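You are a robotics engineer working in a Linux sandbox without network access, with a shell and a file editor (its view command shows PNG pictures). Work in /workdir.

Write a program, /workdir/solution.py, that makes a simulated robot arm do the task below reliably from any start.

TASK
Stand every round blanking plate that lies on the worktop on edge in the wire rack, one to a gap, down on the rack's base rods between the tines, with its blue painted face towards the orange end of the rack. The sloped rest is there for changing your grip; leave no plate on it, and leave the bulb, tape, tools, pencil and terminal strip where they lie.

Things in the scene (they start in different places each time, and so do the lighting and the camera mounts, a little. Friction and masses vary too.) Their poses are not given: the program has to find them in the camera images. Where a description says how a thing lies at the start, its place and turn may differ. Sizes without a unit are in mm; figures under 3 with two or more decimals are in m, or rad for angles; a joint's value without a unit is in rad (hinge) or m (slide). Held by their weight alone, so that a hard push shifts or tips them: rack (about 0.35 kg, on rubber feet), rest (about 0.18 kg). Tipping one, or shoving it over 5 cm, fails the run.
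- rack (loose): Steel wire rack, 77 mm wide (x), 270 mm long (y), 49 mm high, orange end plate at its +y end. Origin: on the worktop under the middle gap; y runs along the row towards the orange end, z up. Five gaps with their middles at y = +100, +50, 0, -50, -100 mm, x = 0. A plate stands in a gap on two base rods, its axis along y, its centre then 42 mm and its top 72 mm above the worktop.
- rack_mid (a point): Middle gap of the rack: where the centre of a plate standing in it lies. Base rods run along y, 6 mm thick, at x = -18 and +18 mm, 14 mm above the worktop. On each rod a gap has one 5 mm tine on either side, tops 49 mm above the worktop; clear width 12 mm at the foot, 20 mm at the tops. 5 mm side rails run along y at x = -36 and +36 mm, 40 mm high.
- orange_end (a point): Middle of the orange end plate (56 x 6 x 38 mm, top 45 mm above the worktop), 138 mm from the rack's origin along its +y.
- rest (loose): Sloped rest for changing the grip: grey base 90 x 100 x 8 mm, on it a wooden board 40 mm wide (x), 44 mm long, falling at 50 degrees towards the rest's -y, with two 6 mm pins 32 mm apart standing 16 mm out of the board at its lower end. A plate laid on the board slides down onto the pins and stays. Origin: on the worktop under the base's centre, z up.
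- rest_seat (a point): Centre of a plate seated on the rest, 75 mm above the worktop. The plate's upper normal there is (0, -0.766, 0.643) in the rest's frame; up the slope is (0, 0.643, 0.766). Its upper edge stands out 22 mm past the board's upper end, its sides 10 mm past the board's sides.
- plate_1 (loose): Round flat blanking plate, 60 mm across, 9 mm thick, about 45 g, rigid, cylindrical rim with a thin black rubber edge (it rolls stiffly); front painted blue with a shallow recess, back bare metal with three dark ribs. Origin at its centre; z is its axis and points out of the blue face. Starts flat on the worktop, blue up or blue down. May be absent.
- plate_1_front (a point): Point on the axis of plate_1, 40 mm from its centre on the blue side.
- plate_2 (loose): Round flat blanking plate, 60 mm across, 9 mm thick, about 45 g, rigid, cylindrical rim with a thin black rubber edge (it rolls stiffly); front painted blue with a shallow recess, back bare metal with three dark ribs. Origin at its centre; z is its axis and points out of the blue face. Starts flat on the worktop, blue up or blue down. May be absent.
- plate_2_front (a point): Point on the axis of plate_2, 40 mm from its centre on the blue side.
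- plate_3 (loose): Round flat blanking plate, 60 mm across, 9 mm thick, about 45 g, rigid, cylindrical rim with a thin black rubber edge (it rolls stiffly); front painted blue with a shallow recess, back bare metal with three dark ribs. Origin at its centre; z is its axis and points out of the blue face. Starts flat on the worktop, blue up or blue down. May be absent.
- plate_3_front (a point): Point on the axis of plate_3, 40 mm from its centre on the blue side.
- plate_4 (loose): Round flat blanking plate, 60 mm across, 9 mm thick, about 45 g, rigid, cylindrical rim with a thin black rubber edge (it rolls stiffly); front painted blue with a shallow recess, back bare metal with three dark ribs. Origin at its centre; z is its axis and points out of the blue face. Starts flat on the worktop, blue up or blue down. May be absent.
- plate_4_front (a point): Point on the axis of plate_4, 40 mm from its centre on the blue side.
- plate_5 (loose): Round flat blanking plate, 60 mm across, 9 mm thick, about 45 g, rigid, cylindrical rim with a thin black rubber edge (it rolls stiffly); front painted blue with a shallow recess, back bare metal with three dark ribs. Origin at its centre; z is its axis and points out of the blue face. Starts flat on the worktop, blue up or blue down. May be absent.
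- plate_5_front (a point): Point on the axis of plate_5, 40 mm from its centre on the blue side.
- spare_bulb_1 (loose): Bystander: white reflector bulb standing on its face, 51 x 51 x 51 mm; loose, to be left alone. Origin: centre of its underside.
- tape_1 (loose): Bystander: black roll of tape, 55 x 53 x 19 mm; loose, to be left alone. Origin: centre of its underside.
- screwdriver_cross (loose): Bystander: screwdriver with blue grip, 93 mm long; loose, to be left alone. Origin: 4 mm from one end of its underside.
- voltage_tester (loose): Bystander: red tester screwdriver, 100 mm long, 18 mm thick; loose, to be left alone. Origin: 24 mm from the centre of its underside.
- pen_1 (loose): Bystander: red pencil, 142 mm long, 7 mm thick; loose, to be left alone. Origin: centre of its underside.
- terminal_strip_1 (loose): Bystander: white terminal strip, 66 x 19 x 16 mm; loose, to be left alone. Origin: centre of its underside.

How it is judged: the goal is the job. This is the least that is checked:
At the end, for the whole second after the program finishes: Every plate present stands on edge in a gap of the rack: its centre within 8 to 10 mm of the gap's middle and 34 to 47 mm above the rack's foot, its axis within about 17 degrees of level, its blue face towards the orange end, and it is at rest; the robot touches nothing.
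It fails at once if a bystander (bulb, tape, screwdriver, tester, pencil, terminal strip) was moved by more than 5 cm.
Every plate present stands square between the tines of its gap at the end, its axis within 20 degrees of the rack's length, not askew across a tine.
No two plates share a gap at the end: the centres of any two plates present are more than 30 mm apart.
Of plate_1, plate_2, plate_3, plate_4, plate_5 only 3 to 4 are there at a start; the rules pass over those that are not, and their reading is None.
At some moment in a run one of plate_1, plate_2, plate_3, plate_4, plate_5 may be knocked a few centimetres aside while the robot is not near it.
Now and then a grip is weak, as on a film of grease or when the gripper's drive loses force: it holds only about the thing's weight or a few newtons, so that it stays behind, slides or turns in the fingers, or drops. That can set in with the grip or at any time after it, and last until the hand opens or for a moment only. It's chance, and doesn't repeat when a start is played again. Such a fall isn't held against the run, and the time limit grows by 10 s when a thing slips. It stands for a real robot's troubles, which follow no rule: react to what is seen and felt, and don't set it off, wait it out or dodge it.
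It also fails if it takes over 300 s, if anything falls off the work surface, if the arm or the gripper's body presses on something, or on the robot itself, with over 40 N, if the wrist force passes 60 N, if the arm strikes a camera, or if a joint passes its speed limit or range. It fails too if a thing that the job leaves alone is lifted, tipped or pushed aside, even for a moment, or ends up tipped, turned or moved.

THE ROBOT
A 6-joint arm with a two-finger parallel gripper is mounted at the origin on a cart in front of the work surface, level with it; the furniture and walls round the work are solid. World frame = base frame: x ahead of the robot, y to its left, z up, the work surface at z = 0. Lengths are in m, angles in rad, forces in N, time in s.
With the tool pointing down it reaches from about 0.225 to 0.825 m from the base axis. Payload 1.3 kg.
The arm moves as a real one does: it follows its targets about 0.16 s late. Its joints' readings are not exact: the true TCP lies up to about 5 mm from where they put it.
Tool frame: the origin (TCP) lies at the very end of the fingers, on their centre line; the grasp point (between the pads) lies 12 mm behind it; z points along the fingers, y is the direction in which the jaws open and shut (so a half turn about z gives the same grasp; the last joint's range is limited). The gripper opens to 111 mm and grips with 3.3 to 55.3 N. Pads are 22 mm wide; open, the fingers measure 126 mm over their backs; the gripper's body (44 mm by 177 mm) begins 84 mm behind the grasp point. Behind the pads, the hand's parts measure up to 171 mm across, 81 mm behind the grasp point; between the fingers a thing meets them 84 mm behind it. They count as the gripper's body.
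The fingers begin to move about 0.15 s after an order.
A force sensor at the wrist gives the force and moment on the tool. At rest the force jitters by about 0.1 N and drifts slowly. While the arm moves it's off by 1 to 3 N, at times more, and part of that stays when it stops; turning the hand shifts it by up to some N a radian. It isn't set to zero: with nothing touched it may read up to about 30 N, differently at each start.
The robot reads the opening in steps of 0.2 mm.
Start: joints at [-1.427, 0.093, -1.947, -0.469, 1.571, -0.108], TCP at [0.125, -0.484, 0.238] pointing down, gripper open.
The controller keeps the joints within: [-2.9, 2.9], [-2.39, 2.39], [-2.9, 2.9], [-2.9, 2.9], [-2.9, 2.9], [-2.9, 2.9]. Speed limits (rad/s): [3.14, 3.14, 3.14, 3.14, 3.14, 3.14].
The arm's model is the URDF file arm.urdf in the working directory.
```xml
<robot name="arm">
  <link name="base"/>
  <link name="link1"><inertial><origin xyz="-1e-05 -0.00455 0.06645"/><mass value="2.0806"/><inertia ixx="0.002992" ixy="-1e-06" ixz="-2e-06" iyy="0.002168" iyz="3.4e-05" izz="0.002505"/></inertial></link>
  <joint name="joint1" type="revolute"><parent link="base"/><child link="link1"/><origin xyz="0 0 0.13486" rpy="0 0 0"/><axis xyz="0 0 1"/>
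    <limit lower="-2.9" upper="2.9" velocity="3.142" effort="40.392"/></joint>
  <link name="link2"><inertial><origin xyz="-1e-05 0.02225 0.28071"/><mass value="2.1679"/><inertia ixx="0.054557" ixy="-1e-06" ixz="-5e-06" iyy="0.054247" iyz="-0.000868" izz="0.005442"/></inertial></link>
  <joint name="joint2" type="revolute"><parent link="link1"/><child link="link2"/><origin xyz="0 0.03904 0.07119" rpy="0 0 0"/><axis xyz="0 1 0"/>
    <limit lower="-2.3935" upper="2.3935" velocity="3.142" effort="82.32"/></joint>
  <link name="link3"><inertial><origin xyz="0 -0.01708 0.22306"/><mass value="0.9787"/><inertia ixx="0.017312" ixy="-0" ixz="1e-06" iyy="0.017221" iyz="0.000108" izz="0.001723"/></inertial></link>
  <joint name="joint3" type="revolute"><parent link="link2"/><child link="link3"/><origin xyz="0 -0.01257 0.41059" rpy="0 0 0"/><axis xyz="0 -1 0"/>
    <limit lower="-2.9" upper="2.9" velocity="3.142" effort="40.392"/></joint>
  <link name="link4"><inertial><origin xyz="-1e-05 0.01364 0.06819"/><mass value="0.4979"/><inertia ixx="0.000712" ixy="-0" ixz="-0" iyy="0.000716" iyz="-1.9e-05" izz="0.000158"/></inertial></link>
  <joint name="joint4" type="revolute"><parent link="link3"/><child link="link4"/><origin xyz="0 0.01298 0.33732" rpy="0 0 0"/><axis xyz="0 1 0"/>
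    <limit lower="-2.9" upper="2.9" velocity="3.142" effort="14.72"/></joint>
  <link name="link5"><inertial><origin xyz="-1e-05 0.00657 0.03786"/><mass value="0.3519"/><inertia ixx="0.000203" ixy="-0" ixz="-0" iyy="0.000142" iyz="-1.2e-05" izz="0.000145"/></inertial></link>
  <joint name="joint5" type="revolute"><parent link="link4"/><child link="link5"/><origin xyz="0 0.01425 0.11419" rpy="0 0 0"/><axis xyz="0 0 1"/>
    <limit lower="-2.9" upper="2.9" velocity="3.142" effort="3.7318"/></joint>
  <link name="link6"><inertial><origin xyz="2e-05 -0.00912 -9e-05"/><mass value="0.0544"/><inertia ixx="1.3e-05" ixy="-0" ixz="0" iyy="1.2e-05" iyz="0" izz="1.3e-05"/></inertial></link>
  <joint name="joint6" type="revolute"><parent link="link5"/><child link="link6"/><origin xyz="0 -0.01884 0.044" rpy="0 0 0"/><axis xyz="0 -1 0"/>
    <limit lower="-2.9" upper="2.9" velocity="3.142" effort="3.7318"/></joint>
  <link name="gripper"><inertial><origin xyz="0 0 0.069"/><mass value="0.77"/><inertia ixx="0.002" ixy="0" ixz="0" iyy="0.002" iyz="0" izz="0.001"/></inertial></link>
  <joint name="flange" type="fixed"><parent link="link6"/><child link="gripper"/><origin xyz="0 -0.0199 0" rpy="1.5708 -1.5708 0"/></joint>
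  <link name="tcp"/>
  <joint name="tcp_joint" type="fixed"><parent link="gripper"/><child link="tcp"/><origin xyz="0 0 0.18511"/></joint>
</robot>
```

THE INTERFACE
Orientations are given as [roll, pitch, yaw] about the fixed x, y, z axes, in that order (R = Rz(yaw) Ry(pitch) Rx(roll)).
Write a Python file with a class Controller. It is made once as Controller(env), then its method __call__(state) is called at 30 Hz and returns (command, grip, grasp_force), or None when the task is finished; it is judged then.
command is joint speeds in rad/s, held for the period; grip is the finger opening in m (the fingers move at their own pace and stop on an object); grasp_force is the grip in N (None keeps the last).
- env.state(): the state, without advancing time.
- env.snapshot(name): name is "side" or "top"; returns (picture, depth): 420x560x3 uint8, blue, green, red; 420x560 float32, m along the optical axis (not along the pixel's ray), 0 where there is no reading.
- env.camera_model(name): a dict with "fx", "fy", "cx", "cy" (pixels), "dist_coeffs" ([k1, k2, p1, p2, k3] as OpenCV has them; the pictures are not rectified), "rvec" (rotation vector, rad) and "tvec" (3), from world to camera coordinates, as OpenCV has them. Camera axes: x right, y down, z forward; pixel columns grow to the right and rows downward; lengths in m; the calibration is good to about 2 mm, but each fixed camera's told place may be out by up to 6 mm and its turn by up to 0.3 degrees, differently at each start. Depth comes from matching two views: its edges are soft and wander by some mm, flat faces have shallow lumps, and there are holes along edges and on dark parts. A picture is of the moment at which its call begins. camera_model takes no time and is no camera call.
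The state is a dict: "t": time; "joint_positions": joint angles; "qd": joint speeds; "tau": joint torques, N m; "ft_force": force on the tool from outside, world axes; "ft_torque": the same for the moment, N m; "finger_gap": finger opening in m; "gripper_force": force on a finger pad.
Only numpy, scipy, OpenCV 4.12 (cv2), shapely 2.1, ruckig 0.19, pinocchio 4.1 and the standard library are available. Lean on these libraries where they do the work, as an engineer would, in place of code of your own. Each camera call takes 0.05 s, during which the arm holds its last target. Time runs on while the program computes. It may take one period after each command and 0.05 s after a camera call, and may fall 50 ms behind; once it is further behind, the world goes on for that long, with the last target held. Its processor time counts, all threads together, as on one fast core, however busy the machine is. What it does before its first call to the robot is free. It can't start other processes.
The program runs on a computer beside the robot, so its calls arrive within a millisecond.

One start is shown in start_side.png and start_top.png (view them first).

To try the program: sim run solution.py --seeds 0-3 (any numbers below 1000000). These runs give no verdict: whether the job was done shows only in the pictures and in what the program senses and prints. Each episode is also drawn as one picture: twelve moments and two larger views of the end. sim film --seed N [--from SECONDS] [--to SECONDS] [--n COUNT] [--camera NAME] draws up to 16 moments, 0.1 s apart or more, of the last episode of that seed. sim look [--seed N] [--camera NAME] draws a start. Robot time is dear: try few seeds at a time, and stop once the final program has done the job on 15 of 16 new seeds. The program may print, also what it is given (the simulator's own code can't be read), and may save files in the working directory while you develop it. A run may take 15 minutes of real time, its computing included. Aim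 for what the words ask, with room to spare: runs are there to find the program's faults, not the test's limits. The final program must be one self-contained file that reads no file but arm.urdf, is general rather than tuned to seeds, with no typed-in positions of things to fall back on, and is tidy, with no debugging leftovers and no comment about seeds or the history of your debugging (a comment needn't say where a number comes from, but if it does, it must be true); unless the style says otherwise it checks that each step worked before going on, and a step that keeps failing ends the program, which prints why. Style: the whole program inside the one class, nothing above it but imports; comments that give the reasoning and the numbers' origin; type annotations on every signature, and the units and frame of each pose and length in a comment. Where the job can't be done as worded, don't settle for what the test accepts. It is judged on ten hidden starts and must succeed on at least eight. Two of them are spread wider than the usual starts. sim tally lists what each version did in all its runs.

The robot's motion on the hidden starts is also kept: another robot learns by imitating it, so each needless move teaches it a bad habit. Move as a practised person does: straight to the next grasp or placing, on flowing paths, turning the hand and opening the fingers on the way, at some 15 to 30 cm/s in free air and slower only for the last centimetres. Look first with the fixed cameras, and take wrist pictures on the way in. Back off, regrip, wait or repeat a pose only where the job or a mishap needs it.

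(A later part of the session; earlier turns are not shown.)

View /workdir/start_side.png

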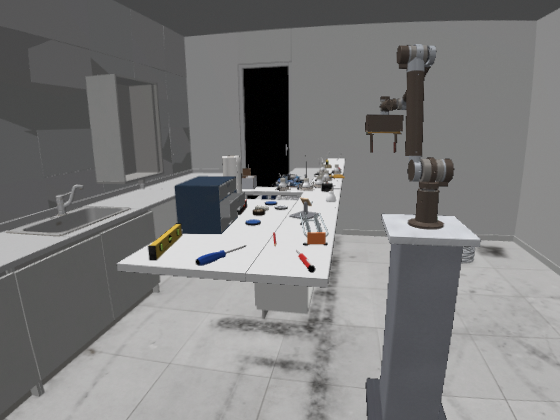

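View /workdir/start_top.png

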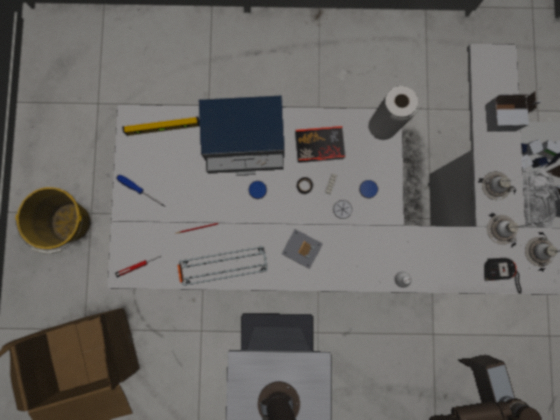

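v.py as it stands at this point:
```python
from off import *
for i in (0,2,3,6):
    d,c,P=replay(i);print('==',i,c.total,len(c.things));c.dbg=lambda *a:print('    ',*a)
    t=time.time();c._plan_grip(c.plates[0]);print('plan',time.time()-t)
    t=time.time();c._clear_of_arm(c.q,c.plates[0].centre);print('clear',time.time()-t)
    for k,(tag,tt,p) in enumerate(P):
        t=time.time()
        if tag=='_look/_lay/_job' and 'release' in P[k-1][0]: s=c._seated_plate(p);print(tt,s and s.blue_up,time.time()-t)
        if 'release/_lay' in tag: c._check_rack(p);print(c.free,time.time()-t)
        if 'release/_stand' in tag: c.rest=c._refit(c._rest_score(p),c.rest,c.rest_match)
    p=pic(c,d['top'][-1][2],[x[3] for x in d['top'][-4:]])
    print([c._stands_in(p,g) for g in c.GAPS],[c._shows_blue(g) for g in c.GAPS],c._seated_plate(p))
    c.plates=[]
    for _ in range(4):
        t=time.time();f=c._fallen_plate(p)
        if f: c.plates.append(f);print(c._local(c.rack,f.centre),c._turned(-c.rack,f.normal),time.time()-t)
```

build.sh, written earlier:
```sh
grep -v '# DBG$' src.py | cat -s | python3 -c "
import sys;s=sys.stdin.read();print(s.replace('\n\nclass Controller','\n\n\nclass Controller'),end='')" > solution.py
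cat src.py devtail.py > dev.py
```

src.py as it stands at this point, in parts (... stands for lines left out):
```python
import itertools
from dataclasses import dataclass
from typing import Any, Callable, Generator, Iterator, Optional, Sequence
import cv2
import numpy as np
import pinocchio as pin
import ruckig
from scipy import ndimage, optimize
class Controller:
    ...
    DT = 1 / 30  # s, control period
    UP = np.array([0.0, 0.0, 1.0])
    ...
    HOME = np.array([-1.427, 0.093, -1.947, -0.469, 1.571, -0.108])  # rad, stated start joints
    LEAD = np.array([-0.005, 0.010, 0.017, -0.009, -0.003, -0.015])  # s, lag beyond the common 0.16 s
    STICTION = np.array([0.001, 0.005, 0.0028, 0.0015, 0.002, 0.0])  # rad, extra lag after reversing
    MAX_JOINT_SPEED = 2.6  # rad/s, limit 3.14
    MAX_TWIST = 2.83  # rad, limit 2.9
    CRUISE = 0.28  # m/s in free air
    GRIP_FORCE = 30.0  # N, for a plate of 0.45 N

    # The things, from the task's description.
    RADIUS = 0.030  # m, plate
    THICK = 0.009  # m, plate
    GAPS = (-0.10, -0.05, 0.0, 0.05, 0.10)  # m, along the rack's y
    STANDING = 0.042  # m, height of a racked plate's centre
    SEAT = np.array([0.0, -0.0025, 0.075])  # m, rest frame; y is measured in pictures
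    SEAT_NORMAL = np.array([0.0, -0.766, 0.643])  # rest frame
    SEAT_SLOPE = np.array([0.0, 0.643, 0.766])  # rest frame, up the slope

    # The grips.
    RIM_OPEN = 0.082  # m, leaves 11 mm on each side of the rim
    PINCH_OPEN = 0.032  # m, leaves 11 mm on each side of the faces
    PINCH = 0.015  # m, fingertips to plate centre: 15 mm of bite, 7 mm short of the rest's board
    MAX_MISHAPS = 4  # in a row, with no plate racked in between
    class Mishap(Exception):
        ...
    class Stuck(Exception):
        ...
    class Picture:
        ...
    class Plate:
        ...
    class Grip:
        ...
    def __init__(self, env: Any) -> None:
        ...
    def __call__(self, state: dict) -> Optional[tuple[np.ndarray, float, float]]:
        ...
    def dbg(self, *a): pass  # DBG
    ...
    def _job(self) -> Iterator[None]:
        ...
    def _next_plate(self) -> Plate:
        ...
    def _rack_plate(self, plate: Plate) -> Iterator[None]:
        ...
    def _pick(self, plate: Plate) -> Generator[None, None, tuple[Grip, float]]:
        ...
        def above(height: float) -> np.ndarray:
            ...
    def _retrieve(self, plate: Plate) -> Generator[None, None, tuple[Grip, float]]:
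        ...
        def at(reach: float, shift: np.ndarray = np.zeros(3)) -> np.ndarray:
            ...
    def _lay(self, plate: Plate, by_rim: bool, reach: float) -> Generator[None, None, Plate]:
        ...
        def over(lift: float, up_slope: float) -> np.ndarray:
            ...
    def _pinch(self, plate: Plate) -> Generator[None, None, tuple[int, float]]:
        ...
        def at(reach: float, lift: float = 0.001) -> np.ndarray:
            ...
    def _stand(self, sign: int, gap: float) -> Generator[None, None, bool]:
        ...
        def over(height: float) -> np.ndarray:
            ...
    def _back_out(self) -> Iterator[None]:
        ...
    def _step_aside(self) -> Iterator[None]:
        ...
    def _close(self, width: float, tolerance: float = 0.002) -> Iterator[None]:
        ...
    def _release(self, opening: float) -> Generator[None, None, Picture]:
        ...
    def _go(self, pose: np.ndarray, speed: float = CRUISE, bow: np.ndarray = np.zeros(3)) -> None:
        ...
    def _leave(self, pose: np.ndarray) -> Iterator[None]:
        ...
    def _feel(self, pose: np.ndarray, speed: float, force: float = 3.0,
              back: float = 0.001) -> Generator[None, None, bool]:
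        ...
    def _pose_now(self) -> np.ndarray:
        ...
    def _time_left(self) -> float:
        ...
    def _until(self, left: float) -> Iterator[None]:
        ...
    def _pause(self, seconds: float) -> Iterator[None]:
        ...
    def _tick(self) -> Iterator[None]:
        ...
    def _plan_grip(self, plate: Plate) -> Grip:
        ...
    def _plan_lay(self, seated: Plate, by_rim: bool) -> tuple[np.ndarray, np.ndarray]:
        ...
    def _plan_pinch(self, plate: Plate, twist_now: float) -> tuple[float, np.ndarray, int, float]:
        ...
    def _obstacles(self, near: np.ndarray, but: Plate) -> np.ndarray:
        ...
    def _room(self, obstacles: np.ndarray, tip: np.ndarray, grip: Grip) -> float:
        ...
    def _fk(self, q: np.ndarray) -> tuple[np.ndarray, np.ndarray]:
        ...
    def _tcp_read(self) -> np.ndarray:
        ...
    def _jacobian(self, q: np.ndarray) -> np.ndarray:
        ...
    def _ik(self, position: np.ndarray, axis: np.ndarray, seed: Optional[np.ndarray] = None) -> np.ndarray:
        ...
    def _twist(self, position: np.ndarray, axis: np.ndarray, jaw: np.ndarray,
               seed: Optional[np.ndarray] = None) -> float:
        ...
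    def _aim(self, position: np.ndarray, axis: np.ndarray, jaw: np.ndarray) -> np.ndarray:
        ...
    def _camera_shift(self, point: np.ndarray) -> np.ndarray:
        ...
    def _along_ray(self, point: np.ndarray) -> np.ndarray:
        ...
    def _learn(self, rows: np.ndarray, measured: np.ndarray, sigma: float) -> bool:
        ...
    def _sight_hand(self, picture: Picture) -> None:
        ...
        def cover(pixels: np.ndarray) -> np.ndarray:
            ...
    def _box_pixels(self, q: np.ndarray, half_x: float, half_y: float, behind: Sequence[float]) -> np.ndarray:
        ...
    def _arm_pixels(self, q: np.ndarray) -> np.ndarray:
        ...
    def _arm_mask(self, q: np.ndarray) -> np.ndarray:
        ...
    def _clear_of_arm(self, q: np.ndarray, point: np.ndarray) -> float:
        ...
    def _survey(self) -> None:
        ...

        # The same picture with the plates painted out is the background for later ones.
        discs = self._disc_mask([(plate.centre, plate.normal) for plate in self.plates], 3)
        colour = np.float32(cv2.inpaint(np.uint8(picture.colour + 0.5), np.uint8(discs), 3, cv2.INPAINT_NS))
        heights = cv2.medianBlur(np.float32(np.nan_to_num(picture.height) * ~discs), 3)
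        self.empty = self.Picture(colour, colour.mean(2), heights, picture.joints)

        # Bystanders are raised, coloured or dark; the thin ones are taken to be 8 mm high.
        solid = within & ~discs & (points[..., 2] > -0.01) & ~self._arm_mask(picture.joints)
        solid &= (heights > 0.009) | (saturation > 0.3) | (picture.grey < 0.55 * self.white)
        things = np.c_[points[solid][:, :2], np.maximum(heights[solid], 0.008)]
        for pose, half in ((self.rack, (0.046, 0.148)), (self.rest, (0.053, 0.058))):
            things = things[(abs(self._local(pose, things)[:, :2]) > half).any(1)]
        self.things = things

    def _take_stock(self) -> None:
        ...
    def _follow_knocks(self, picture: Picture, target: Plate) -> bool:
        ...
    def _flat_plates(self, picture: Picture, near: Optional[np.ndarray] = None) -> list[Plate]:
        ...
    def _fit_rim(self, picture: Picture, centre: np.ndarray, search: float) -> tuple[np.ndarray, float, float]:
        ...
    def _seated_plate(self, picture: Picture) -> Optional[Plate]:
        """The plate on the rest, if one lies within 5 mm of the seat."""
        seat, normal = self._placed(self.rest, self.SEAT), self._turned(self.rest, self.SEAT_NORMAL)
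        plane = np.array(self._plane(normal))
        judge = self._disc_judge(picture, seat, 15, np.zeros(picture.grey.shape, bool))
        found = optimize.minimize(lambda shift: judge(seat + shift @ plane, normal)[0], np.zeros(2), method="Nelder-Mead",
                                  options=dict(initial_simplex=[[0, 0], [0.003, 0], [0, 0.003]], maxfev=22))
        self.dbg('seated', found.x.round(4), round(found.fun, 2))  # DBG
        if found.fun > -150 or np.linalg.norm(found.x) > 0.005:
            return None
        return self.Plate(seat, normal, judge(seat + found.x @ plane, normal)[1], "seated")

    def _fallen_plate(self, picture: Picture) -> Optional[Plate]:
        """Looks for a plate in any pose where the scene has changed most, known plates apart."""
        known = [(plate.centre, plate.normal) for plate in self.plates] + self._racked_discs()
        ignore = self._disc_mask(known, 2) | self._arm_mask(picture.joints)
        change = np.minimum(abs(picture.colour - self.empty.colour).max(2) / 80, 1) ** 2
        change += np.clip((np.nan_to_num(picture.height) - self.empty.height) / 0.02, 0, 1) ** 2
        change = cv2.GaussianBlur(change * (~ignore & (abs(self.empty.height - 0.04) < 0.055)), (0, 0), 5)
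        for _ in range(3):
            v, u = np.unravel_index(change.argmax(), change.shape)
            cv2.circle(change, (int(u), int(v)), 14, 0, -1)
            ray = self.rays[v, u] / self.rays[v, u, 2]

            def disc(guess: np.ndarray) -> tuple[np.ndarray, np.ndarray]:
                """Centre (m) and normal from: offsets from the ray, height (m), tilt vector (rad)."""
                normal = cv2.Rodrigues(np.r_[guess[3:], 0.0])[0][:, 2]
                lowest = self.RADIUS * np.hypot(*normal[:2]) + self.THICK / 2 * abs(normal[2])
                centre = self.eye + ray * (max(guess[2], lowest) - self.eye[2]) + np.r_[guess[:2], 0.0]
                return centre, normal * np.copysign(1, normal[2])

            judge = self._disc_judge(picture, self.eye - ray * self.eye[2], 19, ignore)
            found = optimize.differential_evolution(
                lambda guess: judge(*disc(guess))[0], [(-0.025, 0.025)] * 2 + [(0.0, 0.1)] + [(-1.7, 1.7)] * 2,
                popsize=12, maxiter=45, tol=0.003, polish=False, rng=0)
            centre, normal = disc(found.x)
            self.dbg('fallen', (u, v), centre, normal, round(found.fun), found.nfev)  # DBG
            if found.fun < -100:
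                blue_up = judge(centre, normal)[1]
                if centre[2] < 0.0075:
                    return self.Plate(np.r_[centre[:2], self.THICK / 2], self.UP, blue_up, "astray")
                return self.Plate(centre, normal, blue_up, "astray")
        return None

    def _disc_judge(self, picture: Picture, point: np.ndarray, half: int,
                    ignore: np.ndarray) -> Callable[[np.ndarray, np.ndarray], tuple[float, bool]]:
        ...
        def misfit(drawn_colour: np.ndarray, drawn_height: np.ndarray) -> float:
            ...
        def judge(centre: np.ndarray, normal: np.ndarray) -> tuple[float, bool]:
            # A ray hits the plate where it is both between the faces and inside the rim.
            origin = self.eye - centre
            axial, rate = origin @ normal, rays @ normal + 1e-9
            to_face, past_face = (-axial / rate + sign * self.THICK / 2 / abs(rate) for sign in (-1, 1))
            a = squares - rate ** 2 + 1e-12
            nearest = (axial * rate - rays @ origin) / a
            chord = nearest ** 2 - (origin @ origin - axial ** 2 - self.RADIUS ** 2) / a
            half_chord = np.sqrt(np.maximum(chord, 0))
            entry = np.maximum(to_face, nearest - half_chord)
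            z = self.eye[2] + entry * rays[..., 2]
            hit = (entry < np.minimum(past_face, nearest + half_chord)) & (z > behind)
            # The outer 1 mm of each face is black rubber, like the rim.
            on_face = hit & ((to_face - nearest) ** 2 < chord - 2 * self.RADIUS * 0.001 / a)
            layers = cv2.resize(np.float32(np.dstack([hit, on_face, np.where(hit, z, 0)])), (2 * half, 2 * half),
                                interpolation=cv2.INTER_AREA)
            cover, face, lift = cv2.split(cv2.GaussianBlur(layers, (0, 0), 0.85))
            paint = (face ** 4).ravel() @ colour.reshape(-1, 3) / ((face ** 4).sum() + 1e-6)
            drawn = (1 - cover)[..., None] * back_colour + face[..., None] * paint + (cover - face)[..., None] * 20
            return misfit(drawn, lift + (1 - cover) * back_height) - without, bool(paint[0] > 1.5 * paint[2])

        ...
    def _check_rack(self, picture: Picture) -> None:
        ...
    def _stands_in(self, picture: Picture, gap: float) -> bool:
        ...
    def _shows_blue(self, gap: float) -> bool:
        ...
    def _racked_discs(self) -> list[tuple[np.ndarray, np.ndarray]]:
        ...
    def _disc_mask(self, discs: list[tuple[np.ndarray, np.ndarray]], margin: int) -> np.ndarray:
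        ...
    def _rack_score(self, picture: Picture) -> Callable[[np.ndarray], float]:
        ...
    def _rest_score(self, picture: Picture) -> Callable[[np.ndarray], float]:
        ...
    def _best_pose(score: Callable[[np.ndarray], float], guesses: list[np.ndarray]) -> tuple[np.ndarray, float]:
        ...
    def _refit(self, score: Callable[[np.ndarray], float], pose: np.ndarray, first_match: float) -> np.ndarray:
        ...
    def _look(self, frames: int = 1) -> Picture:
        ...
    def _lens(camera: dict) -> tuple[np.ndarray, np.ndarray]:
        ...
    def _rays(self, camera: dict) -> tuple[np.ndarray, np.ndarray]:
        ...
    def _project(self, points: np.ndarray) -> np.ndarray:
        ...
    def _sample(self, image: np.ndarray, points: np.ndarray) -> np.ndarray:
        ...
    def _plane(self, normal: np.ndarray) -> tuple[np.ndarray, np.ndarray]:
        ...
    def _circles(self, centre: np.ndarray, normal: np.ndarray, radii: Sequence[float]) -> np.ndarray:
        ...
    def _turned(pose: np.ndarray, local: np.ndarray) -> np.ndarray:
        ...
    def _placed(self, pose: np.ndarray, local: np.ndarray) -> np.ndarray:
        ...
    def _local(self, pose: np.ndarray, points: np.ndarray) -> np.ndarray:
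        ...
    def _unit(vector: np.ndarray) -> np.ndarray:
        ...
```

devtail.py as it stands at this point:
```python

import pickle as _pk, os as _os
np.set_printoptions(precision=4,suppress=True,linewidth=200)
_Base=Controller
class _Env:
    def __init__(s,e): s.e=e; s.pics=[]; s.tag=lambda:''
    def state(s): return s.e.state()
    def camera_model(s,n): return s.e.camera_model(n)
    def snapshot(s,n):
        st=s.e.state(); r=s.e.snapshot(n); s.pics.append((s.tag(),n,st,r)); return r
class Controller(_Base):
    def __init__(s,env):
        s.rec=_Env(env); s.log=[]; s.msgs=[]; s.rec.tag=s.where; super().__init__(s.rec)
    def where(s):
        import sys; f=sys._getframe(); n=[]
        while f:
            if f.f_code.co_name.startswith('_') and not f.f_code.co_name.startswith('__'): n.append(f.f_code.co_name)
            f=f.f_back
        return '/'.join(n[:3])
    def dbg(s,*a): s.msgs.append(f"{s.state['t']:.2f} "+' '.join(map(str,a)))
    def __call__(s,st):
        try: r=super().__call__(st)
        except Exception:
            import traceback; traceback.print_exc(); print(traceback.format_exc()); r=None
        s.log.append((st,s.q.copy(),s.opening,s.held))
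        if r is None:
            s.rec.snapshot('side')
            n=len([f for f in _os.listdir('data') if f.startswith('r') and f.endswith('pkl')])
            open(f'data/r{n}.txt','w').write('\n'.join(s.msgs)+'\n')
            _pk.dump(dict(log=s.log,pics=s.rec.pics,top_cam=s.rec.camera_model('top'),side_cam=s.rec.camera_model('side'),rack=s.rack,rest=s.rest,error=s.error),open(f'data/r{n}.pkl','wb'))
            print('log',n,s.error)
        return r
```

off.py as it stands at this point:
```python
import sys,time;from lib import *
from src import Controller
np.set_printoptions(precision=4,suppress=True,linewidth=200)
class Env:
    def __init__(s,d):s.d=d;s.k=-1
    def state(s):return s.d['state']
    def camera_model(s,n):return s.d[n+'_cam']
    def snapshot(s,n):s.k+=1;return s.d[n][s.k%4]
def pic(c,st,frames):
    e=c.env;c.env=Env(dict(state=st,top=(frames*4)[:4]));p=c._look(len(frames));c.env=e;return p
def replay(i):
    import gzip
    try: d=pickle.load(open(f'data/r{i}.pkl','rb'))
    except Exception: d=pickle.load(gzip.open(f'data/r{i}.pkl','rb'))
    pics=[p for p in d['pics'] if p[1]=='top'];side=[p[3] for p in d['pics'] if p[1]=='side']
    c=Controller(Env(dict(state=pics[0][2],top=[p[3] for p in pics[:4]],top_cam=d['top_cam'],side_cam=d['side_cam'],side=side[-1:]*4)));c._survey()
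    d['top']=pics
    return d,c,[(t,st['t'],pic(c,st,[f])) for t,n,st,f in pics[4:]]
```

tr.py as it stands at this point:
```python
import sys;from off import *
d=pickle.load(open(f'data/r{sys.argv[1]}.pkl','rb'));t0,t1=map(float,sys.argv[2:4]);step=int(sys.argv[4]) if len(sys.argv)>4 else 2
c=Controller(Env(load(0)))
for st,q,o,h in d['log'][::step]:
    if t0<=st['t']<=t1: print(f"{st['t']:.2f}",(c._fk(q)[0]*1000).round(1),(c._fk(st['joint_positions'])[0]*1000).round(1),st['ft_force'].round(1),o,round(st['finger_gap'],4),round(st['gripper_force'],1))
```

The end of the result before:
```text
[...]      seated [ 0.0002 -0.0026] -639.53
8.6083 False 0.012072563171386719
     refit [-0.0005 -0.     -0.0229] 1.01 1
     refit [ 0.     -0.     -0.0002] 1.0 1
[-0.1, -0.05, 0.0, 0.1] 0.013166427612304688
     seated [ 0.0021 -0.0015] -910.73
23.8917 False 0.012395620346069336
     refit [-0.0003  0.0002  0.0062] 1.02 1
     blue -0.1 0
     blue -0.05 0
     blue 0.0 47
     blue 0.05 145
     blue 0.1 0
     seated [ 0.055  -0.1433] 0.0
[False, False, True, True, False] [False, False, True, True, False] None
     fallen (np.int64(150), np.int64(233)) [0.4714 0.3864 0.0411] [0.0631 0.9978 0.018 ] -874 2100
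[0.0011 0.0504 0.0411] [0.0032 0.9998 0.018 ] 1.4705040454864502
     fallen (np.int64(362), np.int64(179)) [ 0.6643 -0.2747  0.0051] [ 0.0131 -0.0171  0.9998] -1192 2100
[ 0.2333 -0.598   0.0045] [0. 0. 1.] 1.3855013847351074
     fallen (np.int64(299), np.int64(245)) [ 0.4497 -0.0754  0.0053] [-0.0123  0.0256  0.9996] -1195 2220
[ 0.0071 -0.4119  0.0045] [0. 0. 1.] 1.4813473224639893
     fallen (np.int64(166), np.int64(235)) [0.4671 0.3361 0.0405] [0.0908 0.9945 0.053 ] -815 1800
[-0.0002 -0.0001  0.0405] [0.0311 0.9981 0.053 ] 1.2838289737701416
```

```bash
cd /workdir; cat > ed.py <<'E'
s=open('src.py').read()
def rep(a,b):
    global s
    assert s.count(a)==1,(s.count(a),a)
    s=s.replace(a,b)
def save(): open('src.py','w').write(s)
E
python3 - <<'E'
from ed import *
rep("[0.0, -0.0025, 0.075]","[0.0, -0.0035, 0.075]")
rep("if found.fun > -150 or np.linalg.norm(found.x) > 0.005:","# A seated plate lowers the misfit by 600 or more.\n        if found.fun > -250 or np.linalg.norm(found.x) > 0.006:")
rep("within 5 mm of the seat","within 6 mm of the seat")
rep("found.fun < -100","found.fun < -200")
rep("(~ignore & (abs(self.empty.height - 0.04) < 0.055))","(self.bench & ~ignore)")
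rep("""
        # Bystanders are""","""        self.bench = within & (abs(cv2.medianBlur(np.float32(seen), 5) - 0.04) < 0.06)  # where a plate can land

        # Bystanders are""")
rep("""            cover, face, lift = cv2.split(cv2.GaussianBlur(layers, (0, 0), 0.85))
""","""            cover, face, _ = cv2.split(cv2.GaussianBlur(layers, (0, 0), 0.85))
            soft_cover, _, lift = cv2.split(cv2.GaussianBlur(layers, (0, 0), 1.15))  # depth has softer edges
""")
rep("lift + (1 - cover) * back_height","lift + (1 - soft_cover) * back_height")
save()
s=open('devtail.py').read()
a=s.index("            _pk.dump");b=s.index("            print('log'")
s=s[:a]+'''            P=s.rec.pics
            _pk.dump(dict(log=s.log,pics=P[:40],top_cam=s.rec.camera_model('top'),side_cam=s.rec.camera_model('side'),rack=s.rack,rest=s.rest,error=s.error),open(f'data/r{n}.pkl','wb'))
            for k in range(40,len(P),40): _pk.dump(P[k:k+40],open(f'data/r{n}.{k//40}','wb'))
'''+s[b:]
s=s.replace("        s.log.append(","""        if s.held is None: s.t_held=None
        elif s.t_held is None: s.t_held=st['t']; s.n_held+=1
        if r is not None and s.held is not None and s.n_held in s.drops and 0<st['t']-s.t_held-s.drops[s.n_held]<.22:
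            r=(r[0],s.held+.003,r[2]); s.dbg('DROP') if not s.msgs[-1].endswith('DROP') else 0
        s.log.append(""")
s=s.replace("s.rec=_Env(env);","import random; s.t_held=None; s.n_held=0; U=random.Random(env.camera_model('top')['tvec'][0]).uniform; s.drops=eval(open('drops.txt').read()); s.rec=_Env(env);")
open('devtail.py','w').write(s)
s=open('lib.py').read()+'''
def run(i):
    import os
    d=pickle.load(open(f'data/r{i}.pkl','rb'));k=1
    while os.path.exists(f'data/r{i}.{k}'): d['pics']+=pickle.load(open(f'data/r{i}.{k}','rb'));k+=1
    return d
'''
open('lib.py','w').write(s)
s=open('off.py').read();a=s.index("    import gzip");b=s.index("    pics=[p");open('off.py','w').write(s[:a]+"    d=run(i)\n"+s[b:])
for f in('show.py','tr.py'):
    s=open(f).read().replace("pickle.load(open(f'data/r{sys.argv[1]}.pkl','rb'))","run(sys.argv[1])");open(f,'w').write(s)
E
python3 v.py | grep -A1 fallen | grep -v -e fallen -e '^--'
echo '{2:U(1.2,2.0),5:U(.9,2.0)}' > drops.txt; sh build.sh; sim run dev.py --seeds 10-12
```

```text
[-0.0007 -0.0002  0.0417] [0.0105 0.9988 0.0478] 1.7608485221862793
[-0.0008 -0.0499  0.0402] [-0.0042  0.9994  0.0356] 1.4792063236236572
[-0.0014 -0.1019  0.0387] [-0.0133  0.9999  0.0013] 1.9811272621154785
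[-0.0288 -0.4556  0.0986] [-0.0583  0.8367  0.5446] 1.458653450012207
[-0.0004 -0.0001  0.0404] [-0.0226  0.9993  0.0289] 1.7812440395355225
[ 0.0001 -0.0494  0.0416] [0.0572 0.998  0.0265] 1.6274006366729736
[-0.0003 -0.1006  0.0423] [-0.0037  0.9999  0.0163] 1.4473621845245361
== 3 3 12823
[-0.     -0.0473  0.0395] [-0.0506  0.94    0.3373] 1.6244702339172363
[0.0005 0.0018 0.0353] [0.0291 0.998  0.057 ] 1.6592612266540527
[-0.0007 -0.103   0.0388] [ 0.03   -0.9976  0.0624] 1.999098300933838
== 6 4 12878
[0.0011 0.0496 0.0446] [0.0076 0.9996 0.0275] 1.9390411376953125
[ 0.2332 -0.5982  0.0045] [0. 0. 1.] 1.560502290725708
[ 0.0071 -0.4119  0.0045] [0. 0. 1.] 1.7966203689575195
[-0.0002 -0.0008  0.0429] [0.033  0.9978 0.0569] 1.6447687149047852
seed 10: stopped at 132.07 s: the program stopped with an error, or used up its computing time (132.07 s, 5.53 s of it while the program computed)
  peaks (forces smoothed over 0.04 s; joint_speed as a share of its limit): {'wrist_N': 5.19, 'joint_speed': 0.66}
  printed:
    Traceback (most recent call last):
      File "/workdir/dev.py", line 1147, in __call__
        _pk.dump(dict(log=s.log,pics=P[:40],top_cam=s.rec.camera_model('top'),side_cam=s.rec.camera_model('side'),rack=s.rack,rest=s.rest,error=s.error),open(f'data/r{n}.pkl','wb'))
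        ~~~~~~~~^^^^^^^^^^^^^^^^^^^^^^^^^^^^^^^^^^^^^^^^^^^^^^^^^^^^^^^^^^^^^^^^^^^^^^^^^^^^^^^^^^^^^^^^^^^^^^^^^^^^^^^^^^^^^^^^^^^^^^^^^^^^^^^^^^^^^^^^^^^^^^^^^^^^^^^^^^^^^^^^^^^^^
    OSError: [Errno 27] File too large
    13.0 s: the plate slipped out of the fingers
    37.3 s: the plate slipped out of the fingers
    92.0 s: the plate slipped out of the fingers
    done: 4 plates stand in the rack
seed 11: ran (68.68 s, 0.68 s of it while the program computed)
  peaks (forces smoothed over 0.04 s; joint_speed as a share of its limit): {'wrist_N': 22.6, 'joint_speed': 0.66}
  printed:
    11.6 s: the plate slipped out of the fingers
    33.5 s: the plate slipped out of the fingers
    done: 3 plates stand in the rack
    log 7 [ 0.0041 -0.0002 -0.0022  0.0005 -0.0024 -0.0027  0.0039 -0.0018  0.0011  0.0006  0.0007]
seed 12: stopped at 92.07 s: the program stopped with an error, or used up its computing time (92.07 s, 0.78 s of it while the program computed)
  peaks (forces smoothed over 0.04 s; joint_speed as a share of its limit): {'wrist_N': 10.31, 'joint_speed': 0.66}
  printed:
    Traceback (most recent call last):
      File "/workdir/dev.py", line 1147, in __call__
        _pk.dump(dict(log=s.log,pics=P[:40],top_cam=s.rec.camera_model('top'),side_cam=s.rec.camera_model('side'),rack=s.rack,rest=s.rest,error=s.error),open(f'data/r{n}.pkl','wb'))
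        ~~~~~~~~^^^^^^^^^^^^^^^^^^^^^^^^^^^^^^^^^^^^^^^^^^^^^^^^^^^^^^^^^^^^^^^^^^^^^^^^^^^^^^^^^^^^^^^^^^^^^^^^^^^^^^^^^^^^^^^^^^^^^^^^^^^^^^^^^^^^^^^^^^^^^^^^^^^^^^^^^^^^^^^^^^^^^
    OSError: [Errno 27] File too large
    11.9 s: the plate slipped out of the fingers
    35.2 s: the plate slipped out of the fingers
    48.5 s: the plate slipped out of the fingers
    done: 4 plates stand in the rack
seed 10 drawn, picture: /workdir/pics/film_19_10.png
seed 11 drawn, picture: /workdir/pics/film_19_11.png
seed 12 drawn, picture: /workdir/pics/film_19_12.png
3 run
```

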